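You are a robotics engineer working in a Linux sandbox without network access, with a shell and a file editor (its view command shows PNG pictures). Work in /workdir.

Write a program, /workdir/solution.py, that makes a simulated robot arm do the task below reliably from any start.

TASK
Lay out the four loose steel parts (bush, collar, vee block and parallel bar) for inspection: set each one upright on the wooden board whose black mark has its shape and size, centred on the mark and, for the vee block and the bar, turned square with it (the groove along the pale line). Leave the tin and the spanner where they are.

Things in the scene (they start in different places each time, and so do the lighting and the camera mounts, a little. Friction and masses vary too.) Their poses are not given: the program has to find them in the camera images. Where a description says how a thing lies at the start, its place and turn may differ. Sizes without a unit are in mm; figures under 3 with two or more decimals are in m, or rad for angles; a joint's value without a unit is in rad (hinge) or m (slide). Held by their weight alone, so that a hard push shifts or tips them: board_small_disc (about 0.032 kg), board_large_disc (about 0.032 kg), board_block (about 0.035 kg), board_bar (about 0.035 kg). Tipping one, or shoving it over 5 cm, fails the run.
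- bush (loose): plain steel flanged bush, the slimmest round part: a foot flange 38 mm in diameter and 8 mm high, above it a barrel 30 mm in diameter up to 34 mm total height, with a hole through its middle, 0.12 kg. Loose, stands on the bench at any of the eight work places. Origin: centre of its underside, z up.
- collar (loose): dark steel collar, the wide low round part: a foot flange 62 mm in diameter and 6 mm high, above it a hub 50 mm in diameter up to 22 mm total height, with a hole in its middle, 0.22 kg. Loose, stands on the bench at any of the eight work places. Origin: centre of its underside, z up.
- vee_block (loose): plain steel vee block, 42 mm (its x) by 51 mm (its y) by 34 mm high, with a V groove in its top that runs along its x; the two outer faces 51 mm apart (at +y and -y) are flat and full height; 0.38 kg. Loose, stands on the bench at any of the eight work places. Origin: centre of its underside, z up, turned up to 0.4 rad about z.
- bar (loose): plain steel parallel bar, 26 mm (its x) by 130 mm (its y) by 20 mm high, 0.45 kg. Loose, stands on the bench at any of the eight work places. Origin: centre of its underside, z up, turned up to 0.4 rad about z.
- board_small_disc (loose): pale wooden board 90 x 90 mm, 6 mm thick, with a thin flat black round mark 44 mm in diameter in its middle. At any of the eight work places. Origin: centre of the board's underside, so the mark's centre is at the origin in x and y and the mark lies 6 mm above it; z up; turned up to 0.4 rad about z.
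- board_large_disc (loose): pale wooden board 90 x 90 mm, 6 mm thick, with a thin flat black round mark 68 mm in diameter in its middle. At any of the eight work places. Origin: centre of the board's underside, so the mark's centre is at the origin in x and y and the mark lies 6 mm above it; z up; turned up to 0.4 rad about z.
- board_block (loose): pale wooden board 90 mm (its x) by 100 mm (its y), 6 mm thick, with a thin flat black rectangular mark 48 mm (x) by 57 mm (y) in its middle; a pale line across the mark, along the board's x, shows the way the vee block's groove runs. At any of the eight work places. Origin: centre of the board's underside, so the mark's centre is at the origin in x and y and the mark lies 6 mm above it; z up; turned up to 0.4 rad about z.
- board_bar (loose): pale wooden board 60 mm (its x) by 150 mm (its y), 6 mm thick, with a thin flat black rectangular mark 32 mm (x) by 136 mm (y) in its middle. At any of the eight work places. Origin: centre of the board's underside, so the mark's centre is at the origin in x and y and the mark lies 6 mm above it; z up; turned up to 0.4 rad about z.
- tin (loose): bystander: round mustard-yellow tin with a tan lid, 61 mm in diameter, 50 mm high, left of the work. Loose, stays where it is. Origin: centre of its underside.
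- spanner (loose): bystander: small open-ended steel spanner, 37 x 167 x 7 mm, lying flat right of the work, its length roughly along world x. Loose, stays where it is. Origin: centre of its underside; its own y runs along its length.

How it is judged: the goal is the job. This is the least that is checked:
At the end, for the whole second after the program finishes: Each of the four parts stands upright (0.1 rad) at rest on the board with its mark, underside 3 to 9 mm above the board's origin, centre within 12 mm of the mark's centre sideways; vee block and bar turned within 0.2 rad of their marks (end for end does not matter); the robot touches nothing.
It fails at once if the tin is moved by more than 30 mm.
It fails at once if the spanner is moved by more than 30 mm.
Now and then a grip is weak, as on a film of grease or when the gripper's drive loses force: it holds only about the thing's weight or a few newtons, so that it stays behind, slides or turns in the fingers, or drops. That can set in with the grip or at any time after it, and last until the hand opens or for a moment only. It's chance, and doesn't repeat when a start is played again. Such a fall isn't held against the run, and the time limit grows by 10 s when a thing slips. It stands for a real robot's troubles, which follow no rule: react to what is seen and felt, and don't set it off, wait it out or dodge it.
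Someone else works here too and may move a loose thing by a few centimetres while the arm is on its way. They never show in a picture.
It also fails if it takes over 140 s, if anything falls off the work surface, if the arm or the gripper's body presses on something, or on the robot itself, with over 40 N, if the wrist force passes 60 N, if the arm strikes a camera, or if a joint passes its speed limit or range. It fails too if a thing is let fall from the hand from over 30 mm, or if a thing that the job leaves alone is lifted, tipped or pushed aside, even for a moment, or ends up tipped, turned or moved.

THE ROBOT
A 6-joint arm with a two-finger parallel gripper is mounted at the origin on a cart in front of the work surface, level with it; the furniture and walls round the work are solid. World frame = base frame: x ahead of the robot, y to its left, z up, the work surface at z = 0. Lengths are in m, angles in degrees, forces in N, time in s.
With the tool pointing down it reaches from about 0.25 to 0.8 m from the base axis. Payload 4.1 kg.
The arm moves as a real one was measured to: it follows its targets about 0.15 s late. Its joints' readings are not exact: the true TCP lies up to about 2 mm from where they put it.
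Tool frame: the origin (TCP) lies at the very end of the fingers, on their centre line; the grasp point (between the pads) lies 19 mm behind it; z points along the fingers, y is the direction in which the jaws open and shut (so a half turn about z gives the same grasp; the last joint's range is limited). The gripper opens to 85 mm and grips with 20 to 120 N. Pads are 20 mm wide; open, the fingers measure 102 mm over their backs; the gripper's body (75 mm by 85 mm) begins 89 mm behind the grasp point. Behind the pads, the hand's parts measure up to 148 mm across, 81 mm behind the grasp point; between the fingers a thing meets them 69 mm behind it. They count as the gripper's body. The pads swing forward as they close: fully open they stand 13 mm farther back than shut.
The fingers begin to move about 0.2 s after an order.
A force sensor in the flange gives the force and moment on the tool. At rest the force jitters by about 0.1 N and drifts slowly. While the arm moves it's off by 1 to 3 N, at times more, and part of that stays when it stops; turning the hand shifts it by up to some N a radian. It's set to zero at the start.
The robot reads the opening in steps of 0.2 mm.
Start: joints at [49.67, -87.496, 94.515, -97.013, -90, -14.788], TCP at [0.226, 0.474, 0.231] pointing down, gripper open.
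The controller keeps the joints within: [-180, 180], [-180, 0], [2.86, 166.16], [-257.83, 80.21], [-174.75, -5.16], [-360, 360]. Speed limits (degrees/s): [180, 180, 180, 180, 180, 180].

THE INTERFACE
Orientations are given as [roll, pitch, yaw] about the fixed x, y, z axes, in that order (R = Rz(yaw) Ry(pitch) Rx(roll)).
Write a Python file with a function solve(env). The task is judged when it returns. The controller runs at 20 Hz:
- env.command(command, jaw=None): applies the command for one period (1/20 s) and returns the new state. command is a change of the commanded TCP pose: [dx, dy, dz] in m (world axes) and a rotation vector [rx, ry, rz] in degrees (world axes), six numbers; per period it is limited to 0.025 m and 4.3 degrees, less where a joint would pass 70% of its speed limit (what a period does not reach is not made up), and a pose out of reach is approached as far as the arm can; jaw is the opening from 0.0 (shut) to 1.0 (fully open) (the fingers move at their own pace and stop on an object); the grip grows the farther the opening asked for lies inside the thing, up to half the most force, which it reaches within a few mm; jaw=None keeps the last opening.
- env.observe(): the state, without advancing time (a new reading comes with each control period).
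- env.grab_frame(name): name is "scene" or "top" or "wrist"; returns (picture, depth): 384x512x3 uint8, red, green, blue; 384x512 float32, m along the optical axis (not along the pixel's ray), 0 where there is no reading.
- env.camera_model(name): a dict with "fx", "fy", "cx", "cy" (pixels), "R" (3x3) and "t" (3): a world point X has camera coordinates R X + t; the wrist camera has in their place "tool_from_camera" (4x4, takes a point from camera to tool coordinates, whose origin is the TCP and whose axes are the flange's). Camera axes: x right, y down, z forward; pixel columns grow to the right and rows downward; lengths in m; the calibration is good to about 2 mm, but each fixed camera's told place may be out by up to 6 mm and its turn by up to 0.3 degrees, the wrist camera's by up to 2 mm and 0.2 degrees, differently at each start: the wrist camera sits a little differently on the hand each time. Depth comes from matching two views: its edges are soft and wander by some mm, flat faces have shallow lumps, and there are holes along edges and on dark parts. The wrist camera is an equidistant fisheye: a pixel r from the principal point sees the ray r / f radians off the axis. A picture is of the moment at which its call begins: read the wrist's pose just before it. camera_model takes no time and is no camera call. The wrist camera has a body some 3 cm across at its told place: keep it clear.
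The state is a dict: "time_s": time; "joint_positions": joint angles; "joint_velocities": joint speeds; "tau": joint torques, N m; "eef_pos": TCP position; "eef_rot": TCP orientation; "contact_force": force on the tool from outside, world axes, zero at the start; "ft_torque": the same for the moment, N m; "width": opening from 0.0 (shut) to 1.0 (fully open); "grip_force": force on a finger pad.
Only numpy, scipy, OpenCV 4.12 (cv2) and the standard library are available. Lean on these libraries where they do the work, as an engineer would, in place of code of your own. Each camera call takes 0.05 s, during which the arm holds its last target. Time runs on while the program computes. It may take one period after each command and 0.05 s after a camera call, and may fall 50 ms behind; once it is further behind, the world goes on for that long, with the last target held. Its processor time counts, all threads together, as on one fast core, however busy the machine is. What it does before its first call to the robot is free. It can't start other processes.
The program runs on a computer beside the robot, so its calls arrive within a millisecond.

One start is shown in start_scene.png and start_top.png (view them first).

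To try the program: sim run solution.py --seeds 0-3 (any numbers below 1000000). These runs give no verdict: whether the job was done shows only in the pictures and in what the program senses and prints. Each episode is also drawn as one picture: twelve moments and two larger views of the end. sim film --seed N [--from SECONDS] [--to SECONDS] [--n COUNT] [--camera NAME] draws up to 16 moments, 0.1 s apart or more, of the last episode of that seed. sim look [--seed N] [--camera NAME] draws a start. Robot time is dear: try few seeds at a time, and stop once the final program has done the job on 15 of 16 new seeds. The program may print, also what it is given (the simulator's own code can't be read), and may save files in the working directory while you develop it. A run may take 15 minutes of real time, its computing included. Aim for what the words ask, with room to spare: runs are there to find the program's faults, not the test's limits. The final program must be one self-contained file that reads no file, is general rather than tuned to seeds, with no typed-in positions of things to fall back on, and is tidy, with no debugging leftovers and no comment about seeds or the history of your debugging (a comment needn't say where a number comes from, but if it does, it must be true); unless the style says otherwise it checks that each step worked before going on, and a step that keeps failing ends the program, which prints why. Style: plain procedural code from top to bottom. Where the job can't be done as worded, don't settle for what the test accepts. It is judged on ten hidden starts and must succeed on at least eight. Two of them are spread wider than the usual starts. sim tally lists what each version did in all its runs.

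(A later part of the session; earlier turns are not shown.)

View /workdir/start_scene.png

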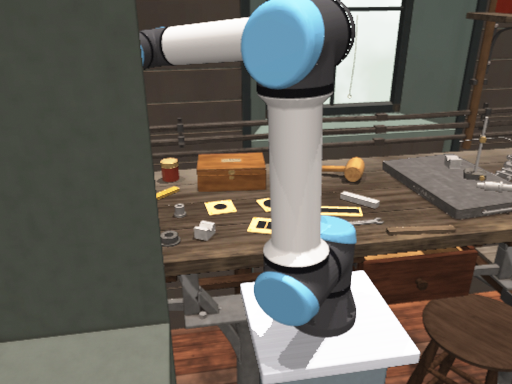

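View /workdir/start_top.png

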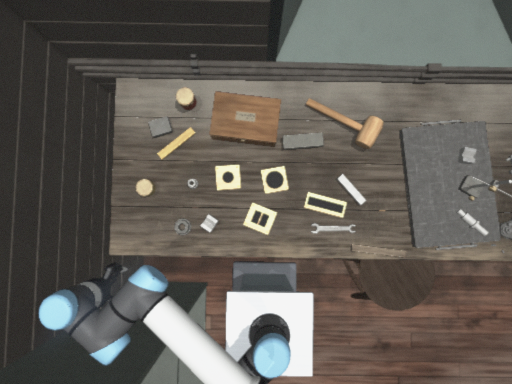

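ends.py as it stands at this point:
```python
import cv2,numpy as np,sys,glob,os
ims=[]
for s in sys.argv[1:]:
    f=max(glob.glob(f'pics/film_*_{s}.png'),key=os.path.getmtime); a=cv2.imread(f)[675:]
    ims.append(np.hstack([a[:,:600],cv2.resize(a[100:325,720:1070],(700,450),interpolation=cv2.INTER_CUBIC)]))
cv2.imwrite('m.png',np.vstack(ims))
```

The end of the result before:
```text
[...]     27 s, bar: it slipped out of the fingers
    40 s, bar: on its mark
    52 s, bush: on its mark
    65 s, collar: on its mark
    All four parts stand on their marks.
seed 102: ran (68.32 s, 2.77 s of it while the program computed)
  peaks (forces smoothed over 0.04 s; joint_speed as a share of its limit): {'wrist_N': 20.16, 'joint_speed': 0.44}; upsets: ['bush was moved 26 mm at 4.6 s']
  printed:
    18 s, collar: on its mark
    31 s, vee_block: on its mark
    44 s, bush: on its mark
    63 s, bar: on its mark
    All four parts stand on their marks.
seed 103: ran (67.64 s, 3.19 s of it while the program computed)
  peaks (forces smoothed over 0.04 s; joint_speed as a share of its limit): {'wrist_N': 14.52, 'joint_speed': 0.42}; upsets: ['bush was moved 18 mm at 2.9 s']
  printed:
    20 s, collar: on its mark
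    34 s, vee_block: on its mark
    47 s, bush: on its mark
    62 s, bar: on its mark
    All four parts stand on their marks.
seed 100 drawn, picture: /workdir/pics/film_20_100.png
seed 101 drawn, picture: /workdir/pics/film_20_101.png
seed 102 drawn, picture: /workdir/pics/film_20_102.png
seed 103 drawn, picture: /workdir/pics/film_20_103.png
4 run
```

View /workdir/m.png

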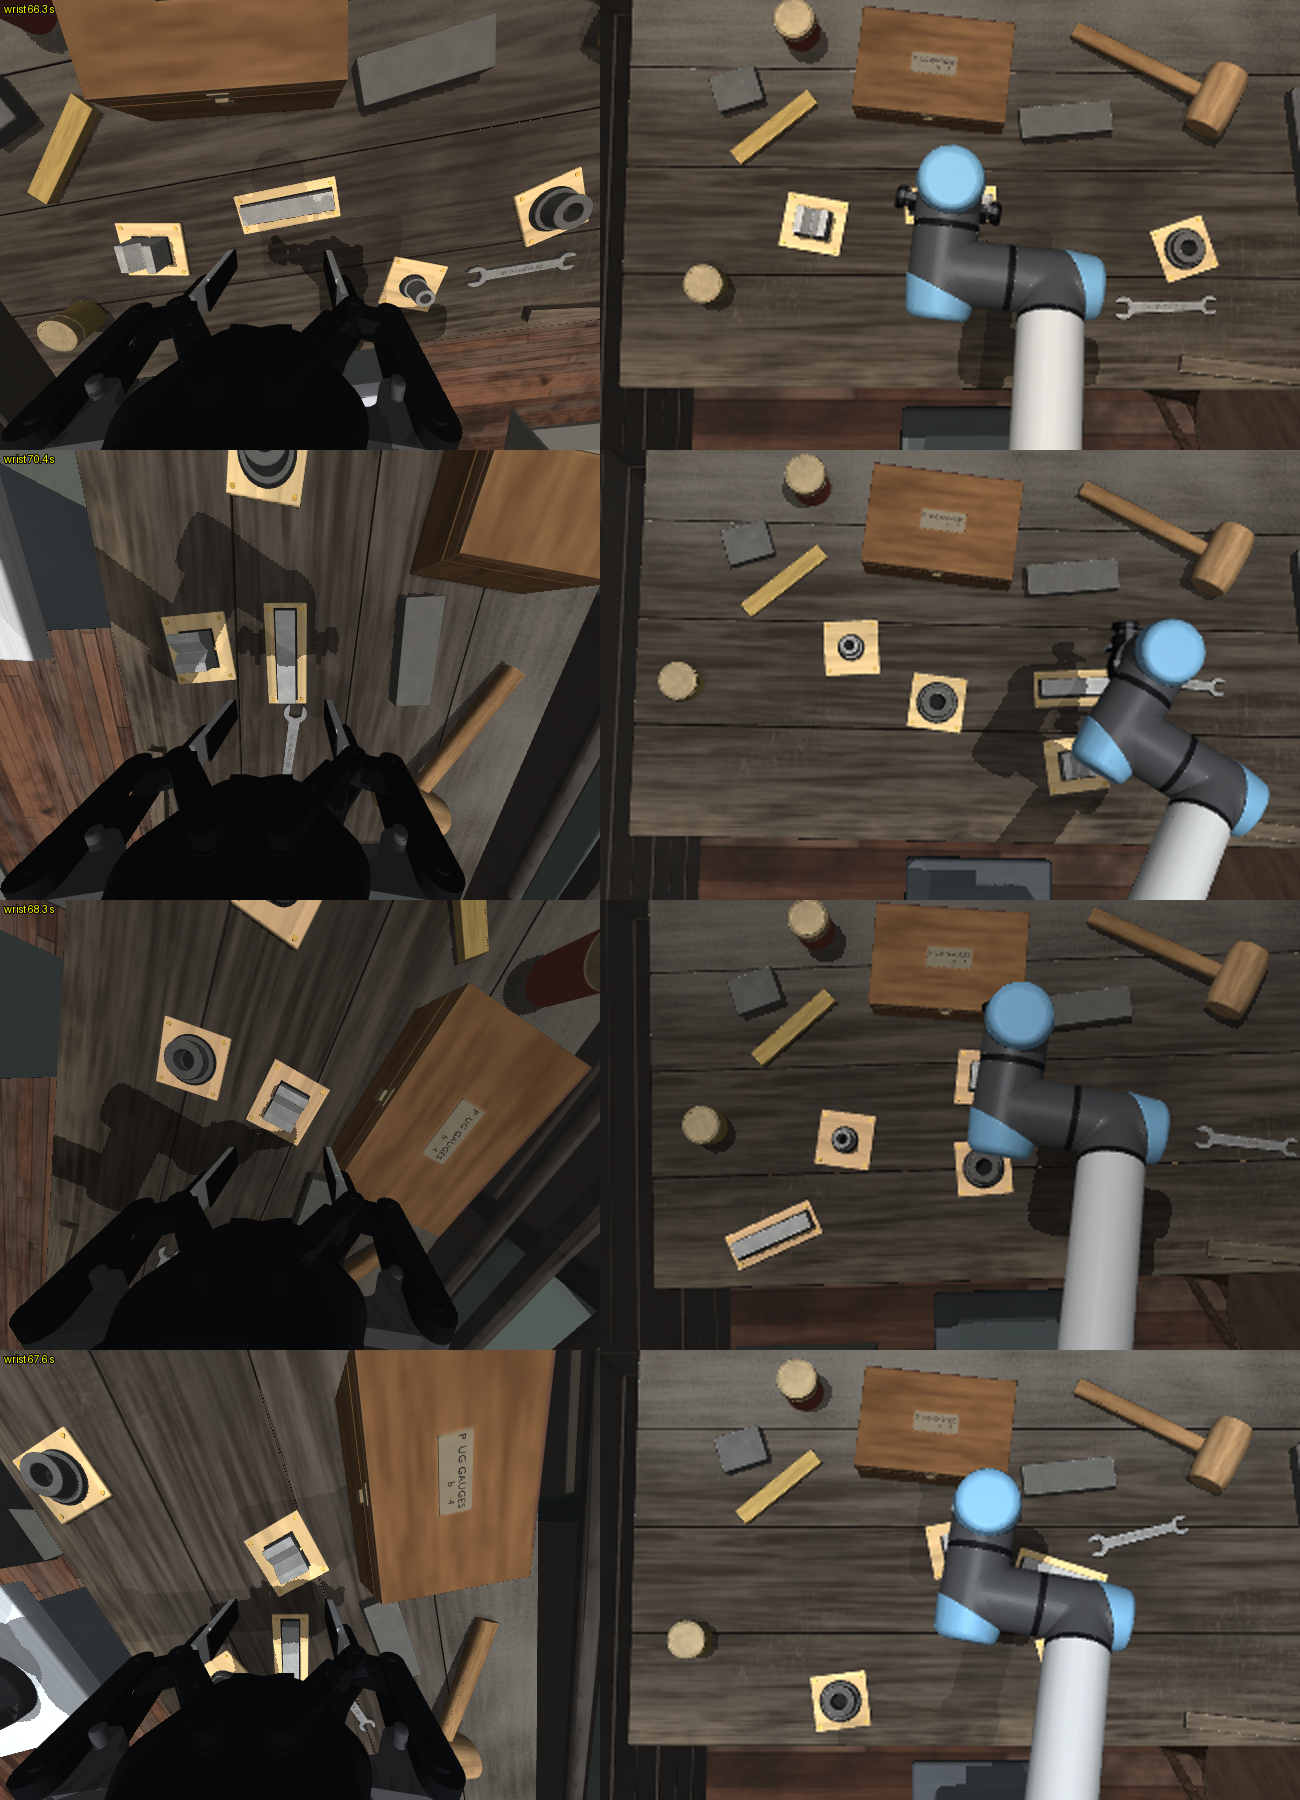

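```bash
cd /workdir; sim run solution.py --seeds 104-107 | grep -v drawn; python3 ends.py 104 105 106 107
```

View /workdir/m.png

```text
seed 104: ran (75.71 s, 3.06 s of it while the program computed)
  peaks (forces smoothed over 0.04 s; joint_speed as a share of its limit): {'wrist_N': 20.29, 'joint_speed': 0.34}
  printed:
    19 s, bush: on its mark
    34 s, vee_block: on its mark
    47 s, collar: on its mark
    58 s, bar: it slid in the fingers as it was lifted
    70 s, bar: on its mark
    All four parts stand on their marks.
seed 105: ran (74.66 s, 3.11 s of it while the program computed)
  peaks (forces smoothed over 0.04 s; joint_speed as a share of its limit): {'wrist_N': 13.55, 'joint_speed': 0.28}; upsets: ['bush was moved 29 mm at 2.7 s']
  printed:
    13 s, bar: it slipped out of the fingers
    25 s, bar: on its mark
    39 s, vee_block: on its mark
    54 s, bush: on its mark
    69 s, collar: on its mark
    All four parts stand on their marks.
seed 106: ran (64.47 s, 2.87 s of it while the program computed)
  peaks (forces smoothed over 0.04 s; joint_speed as a share of its limit): {'wrist_N': 14.28, 'joint_speed': 0.45}
  printed:
    20 s, vee_block: on its mark
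    32 s, bush: on its mark
    45 s, bar: on its mark
    58 s, collar: on its mark
    All four parts stand on their marks.
seed 107: ran (64.4 s, 2.6 s of it while the program computed)
  peaks (forces smoothed over 0.04 s; joint_speed as a share of its limit): {'wrist_N': 17.74, 'joint_speed': 0.36}
  printed:
    18 s, bush: on its mark
    31 s, collar: on its mark
    45 s, bar: on its mark
    58 s, vee_block: on its mark
    All four parts stand on their marks.
4 run
```

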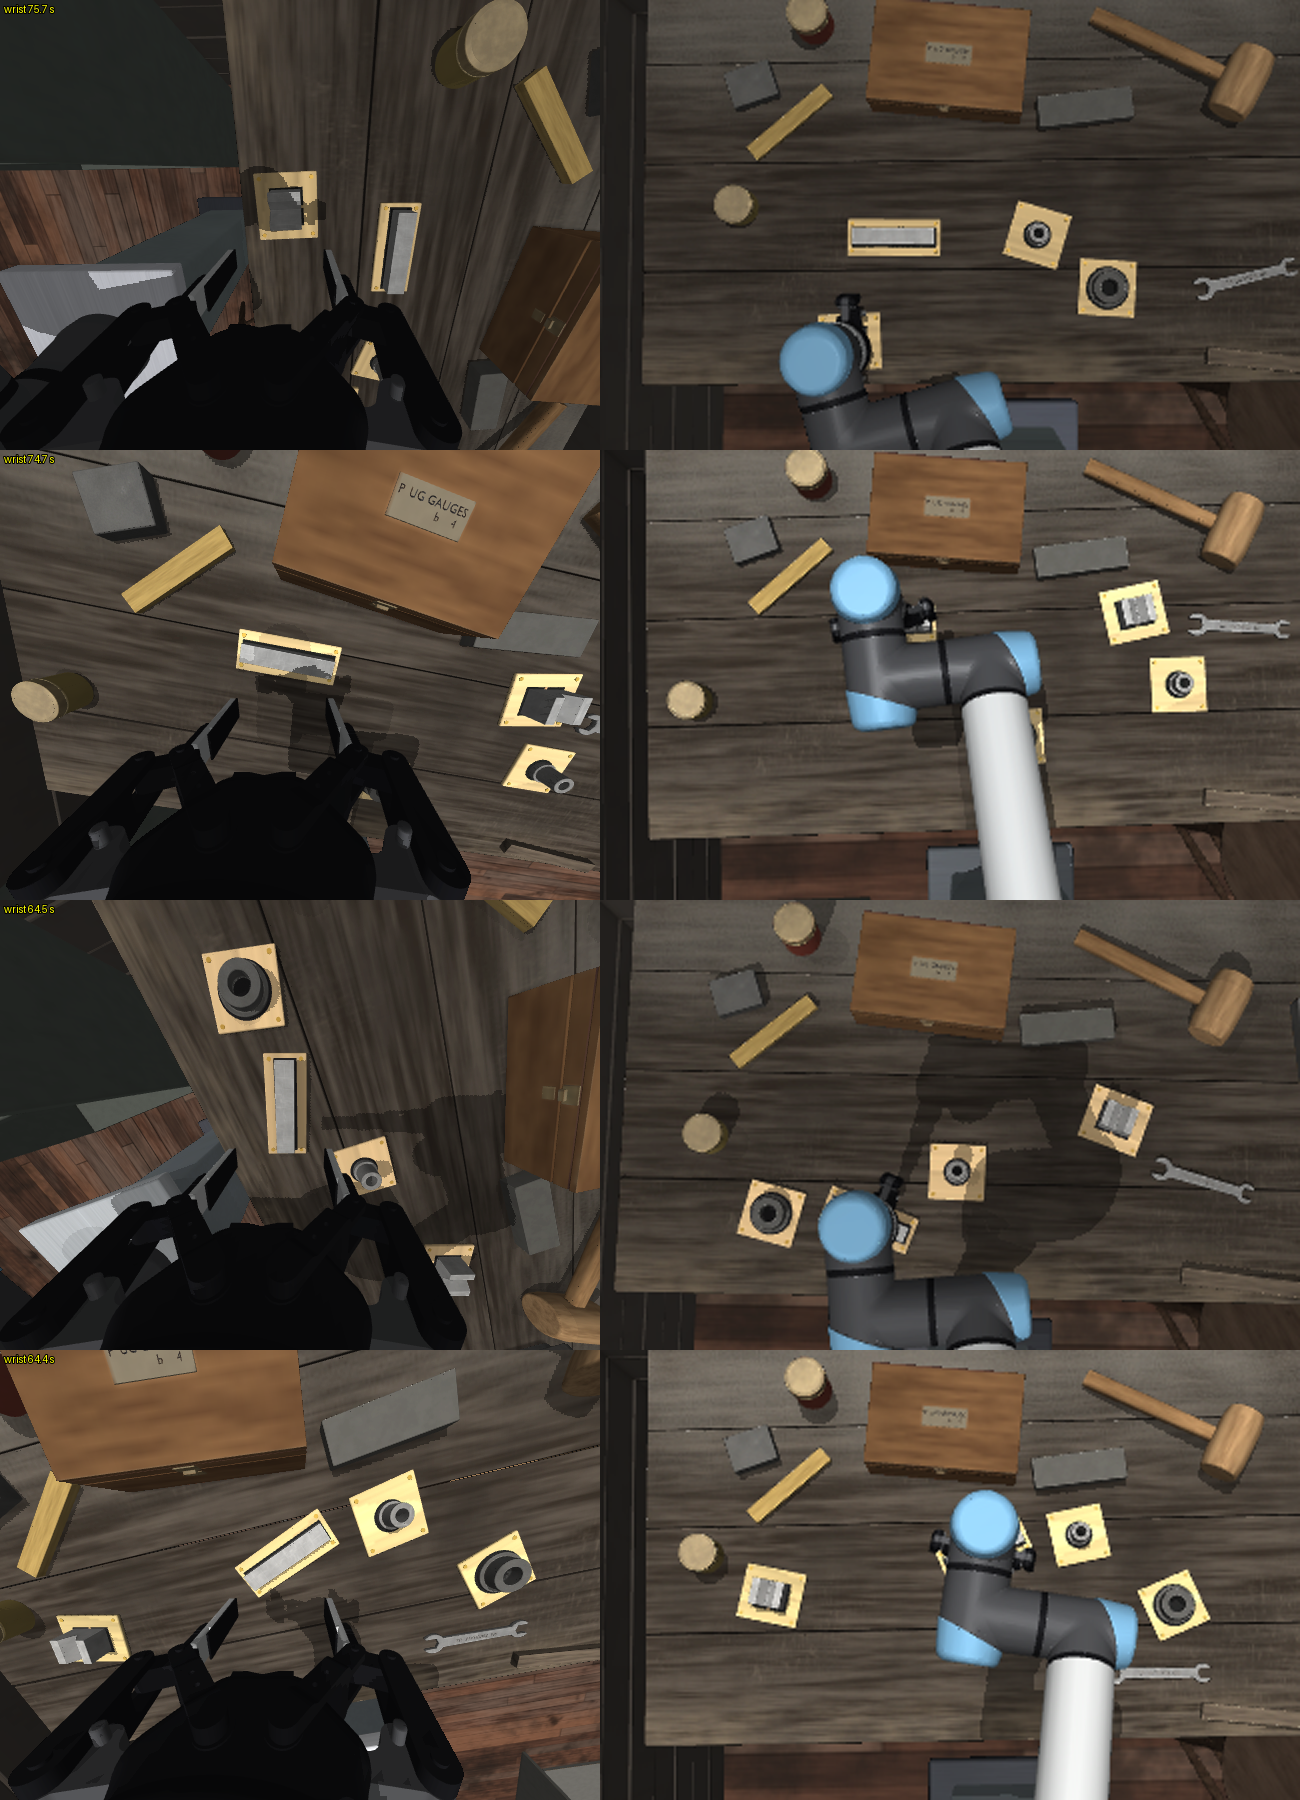

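```bash
cd /workdir; sim run solution.py --seeds 108-111 | grep -v drawn; python3 ends.py 108 109 110 111
```

View /workdir/m.png

```text
seed 108: ran (64.68 s, 3.12 s of it while the program computed)
  peaks (forces smoothed over 0.04 s; joint_speed as a share of its limit): {'wrist_N': 18.09, 'joint_speed': 0.49}; upsets: ['bush was moved 27 mm at 6.3 s']
  printed:
    20 s, bush: on its mark
    33 s, vee_block: on its mark
    47 s, bar: on its mark
    59 s, collar: on its mark
    All four parts stand on their marks.
seed 109: ran (75.59 s, 3.09 s of it while the program computed)
  peaks (forces smoothed over 0.04 s; joint_speed as a share of its limit): {'wrist_N': 17.34, 'joint_speed': 0.44}
  printed:
    19 s, collar: on its mark
    31 s, bush: on its mark
    46 s, vee_block: on its mark
    56 s, bar: it slid in the fingers as it was lifted
    68 s, bar: on its mark
    All four parts stand on their marks.
seed 110: ran (63.64 s, 3.34 s of it while the program computed)
  peaks (forces smoothed over 0.04 s; joint_speed as a share of its limit): {'wrist_N': 17.64, 'joint_speed': 0.38}
  printed:
    19 s, bar: on its mark
    31 s, collar: on its mark
    45 s, bush: on its mark
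    58 s, vee_block: on its mark
    All four parts stand on their marks.
seed 111: ran (72.28 s, 3.12 s of it while the program computed)
  peaks (forces smoothed over 0.04 s; joint_speed as a share of its limit): {'wrist_N': 15.62, 'joint_speed': 0.39}
  printed:
    21 s, vee_block: on its mark
    34 s, collar: on its mark
    41 s, bar: it slipped out of the fingers
    53 s, bar: on its mark
    66 s, bush: on its mark
    All four parts stand on their marks.
4 run
```

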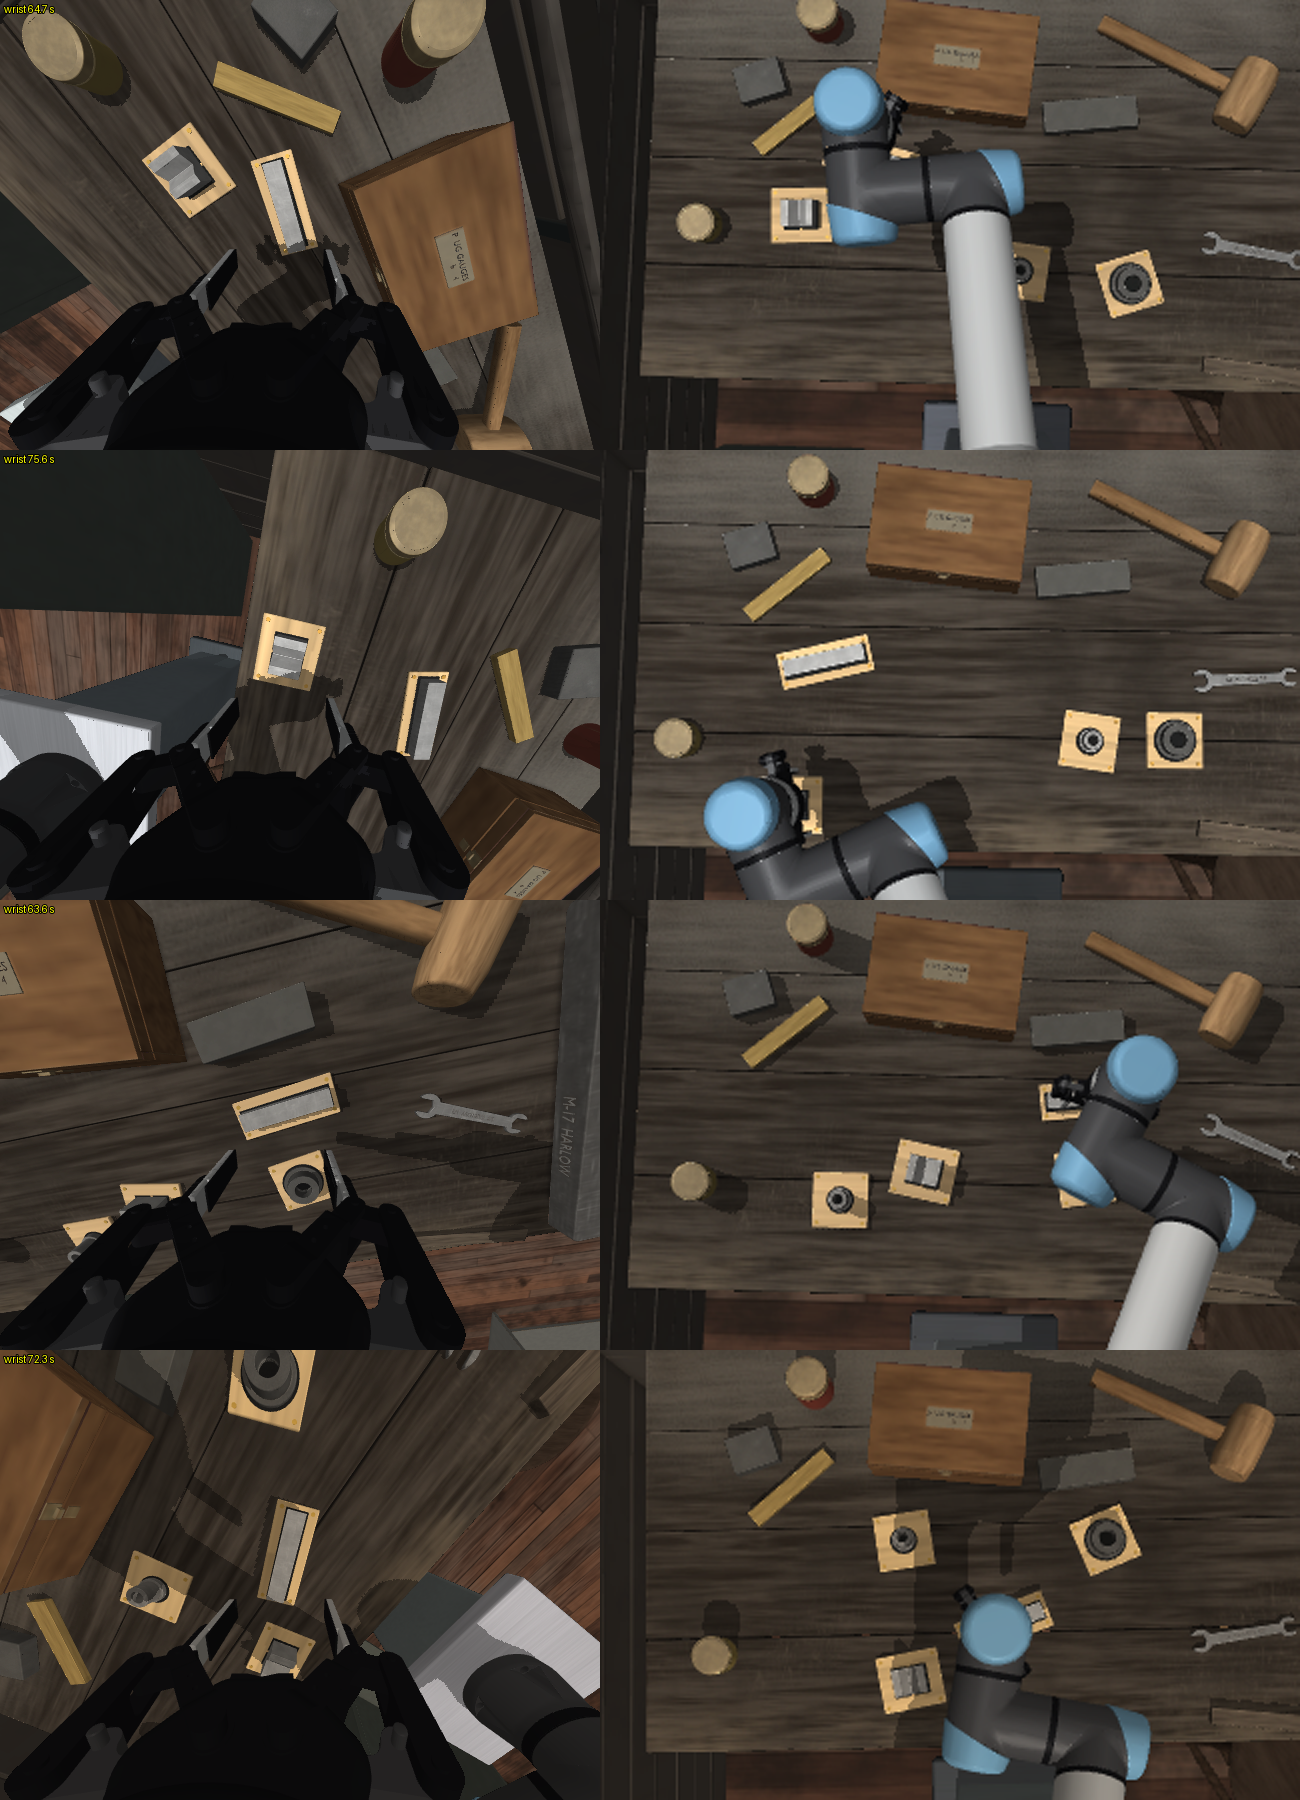

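```bash
cd /workdir; sim film --seed 109 --from 51.2 --to 55.7 --n 16 --camera wrist; sim film --seed 111 --from 38.2 --to 40.4 --n 12 --camera wrist; sim tally | tail -30
```

```text
picture: /workdir/pics/part_3_109.png
picture: /workdir/pics/part_4_111.png
version 1, probe.py: 1 runs, on seeds 0; peak wrist force 0 N, highest fall 0 mm, largest shift of a thing to be left alone 0 mm
version 2, probe.py: 4 runs, on seeds 0-3; peak wrist force 2 N, highest fall 0 mm, largest shift of a thing to be left alone 0 mm
version 3, dev.py: 1 runs, on seeds 0; peak wrist force 9 N, highest fall 0 mm, largest shift of a thing to be left alone 0 mm
version 4, dev.py: 1 runs, on seeds 0; peak wrist force 20 N, highest fall 0 mm, largest shift of a thing to be left alone 0 mm
version 5, dev.py: 4 runs, on seeds 1-4; peak wrist force 20 N, highest fall 0 mm, largest shift of a thing to be left alone 0 mm
version 6, drop.py: 3 runs, on seeds 5-7; peak wrist force 33 N, highest fall 41 mm, largest shift of a thing to be left alone 0 mm
version 7, drop.py: 2 runs, on seeds 5,8; peak wrist force 29 N, highest fall 31 mm, largest shift of a thing to be left alone 0 mm
version 8, solution.py as it stands: 12 runs, on seeds 100-111; peak wrist force 20 N, highest fall 0 mm, largest shift of a thing to be left alone 0 mm
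```

View /workdir/pics/part_3_109.png

View /workdir/pics/part_4_111.png

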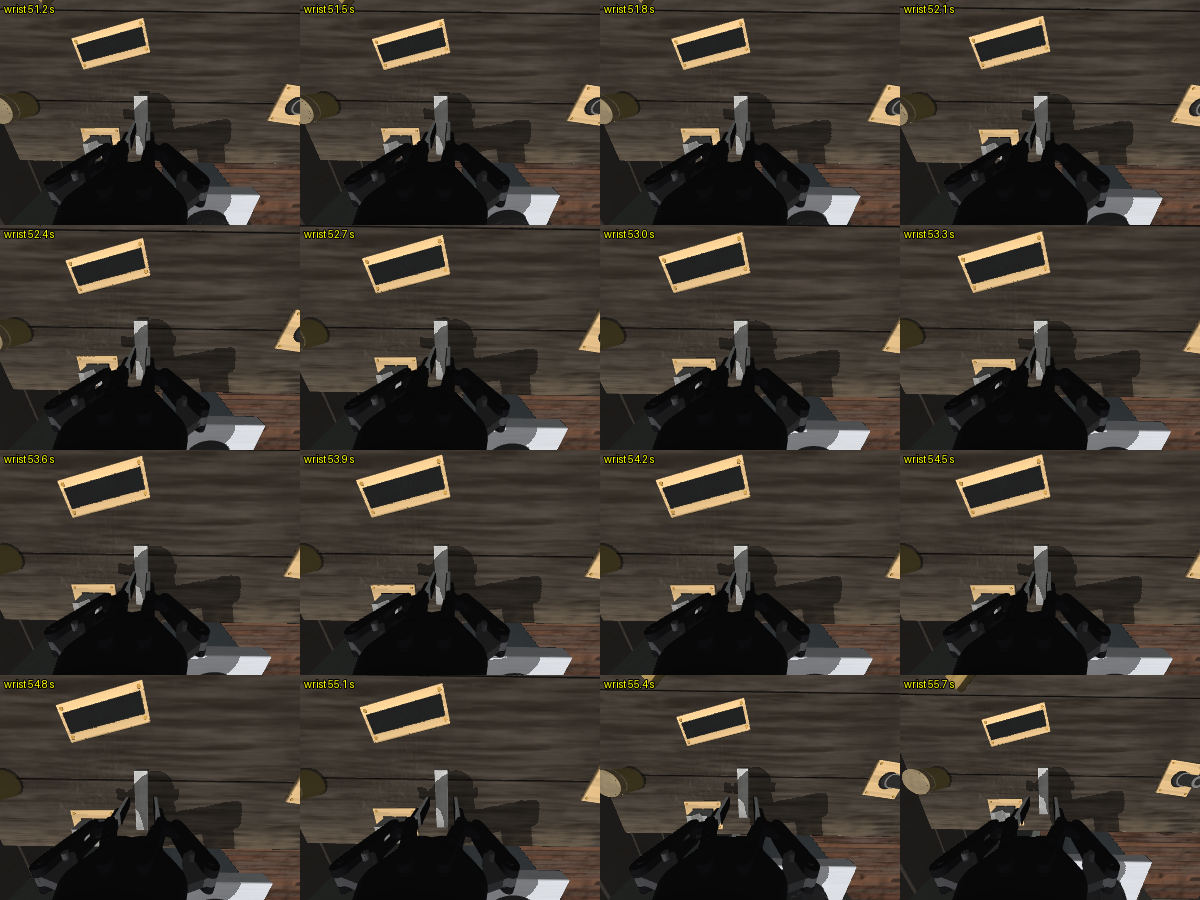

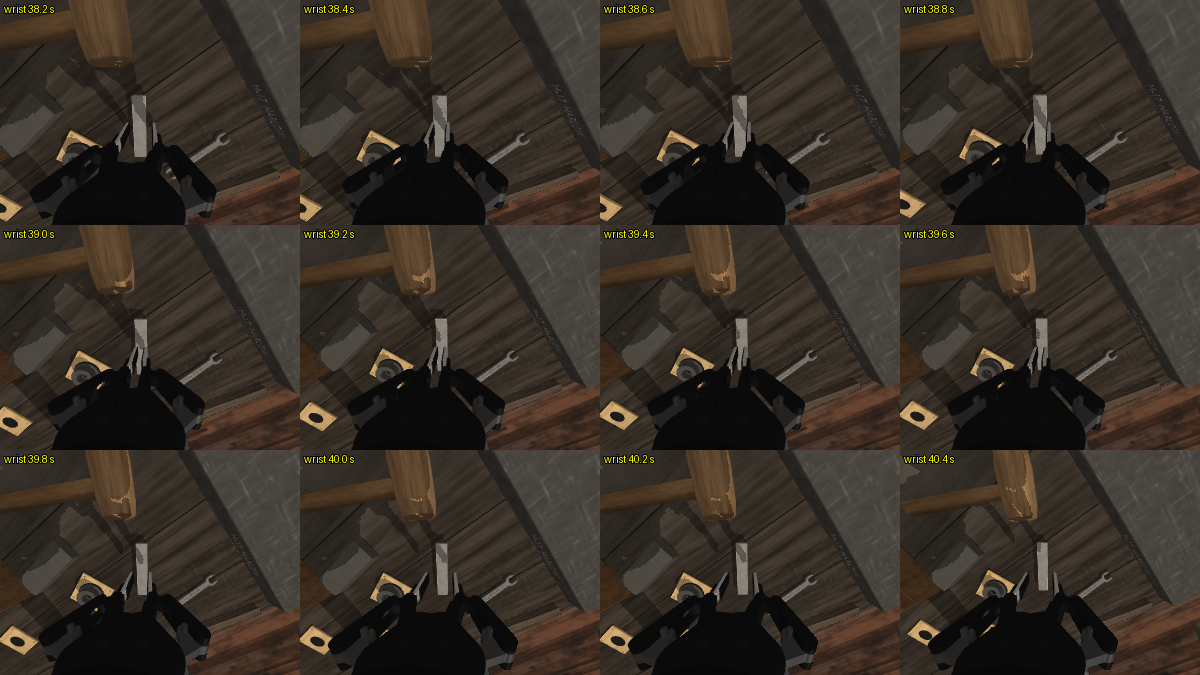

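```bash
cd /workdir; sim run solution.py --seeds 112-115 | grep -v drawn; python3 ends.py 112 113 114 115; sim tally | tail -1; grep -n "DBG\|seed\|open(" solution.py
```

View /workdir/m.png

```text
seed 112: ran (66.45 s, 3.1 s of it while the program computed)
  peaks (forces smoothed over 0.04 s; joint_speed as a share of its limit): {'wrist_N': 16.53, 'joint_speed': 0.36}
  printed:
    21 s, bar: on its mark
    33 s, bush: on its mark
    46 s, collar: on its mark
    61 s, vee_block: on its mark
    All four parts stand on their marks.
seed 113: ran (64.83 s, 2.83 s of it while the program computed)
  peaks (forces smoothed over 0.04 s; joint_speed as a share of its limit): {'wrist_N': 20.77, 'joint_speed': 0.48}
  printed:
    18 s, collar: on its mark
    31 s, vee_block: on its mark
    46 s, bar: on its mark
    58 s, bush: on its mark
    All four parts stand on their marks.
seed 114: ran (73.58 s, 3.62 s of it while the program computed)
  peaks (forces smoothed over 0.04 s; joint_speed as a share of its limit): {'wrist_N': 14.66, 'joint_speed': 0.43}
  printed:
    20 s, bush: on its mark
    33 s, collar: on its mark
    47 s, bar: on its mark
    55 s, vee_block: it slipped out of the fingers
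    68 s, vee_block: on its mark
    All four parts stand on their marks.
seed 115: ran (67.44 s, 2.84 s of it while the program computed)
  peaks (forces smoothed over 0.04 s; joint_speed as a share of its limit): {'wrist_N': 14.91, 'joint_speed': 0.36}
  printed:
    19 s, collar: on its mark
    31 s, bush: on its mark
    47 s, vee_block: on its mark
    60 s, bar: on its mark
    All four parts stand on their marks.
4 run
version 8, solution.py as it stands: 16 runs, on seeds 100-115; peak wrist force 21 N, highest fall 0 mm, largest shift of a thing to be left alone 0 mm
```

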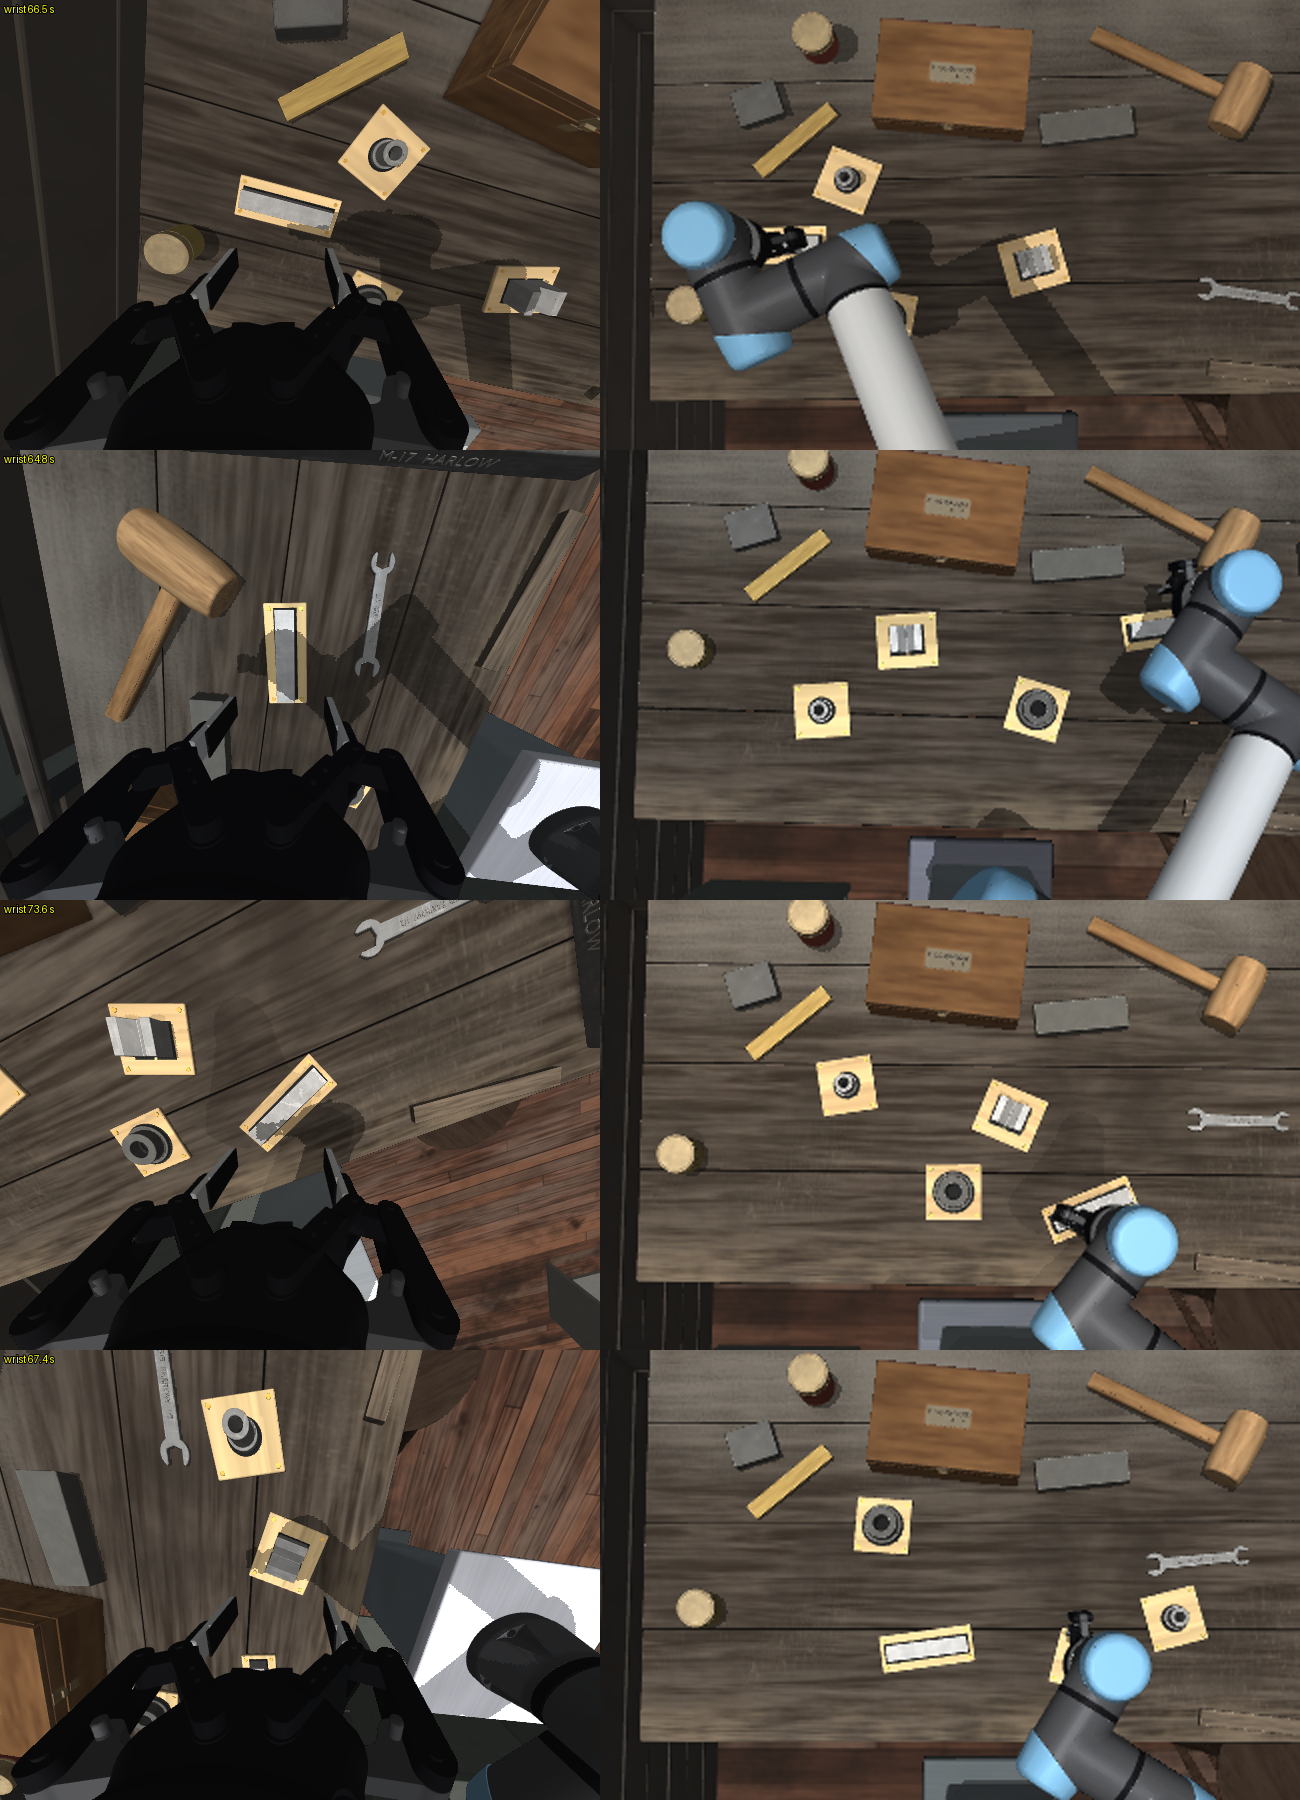

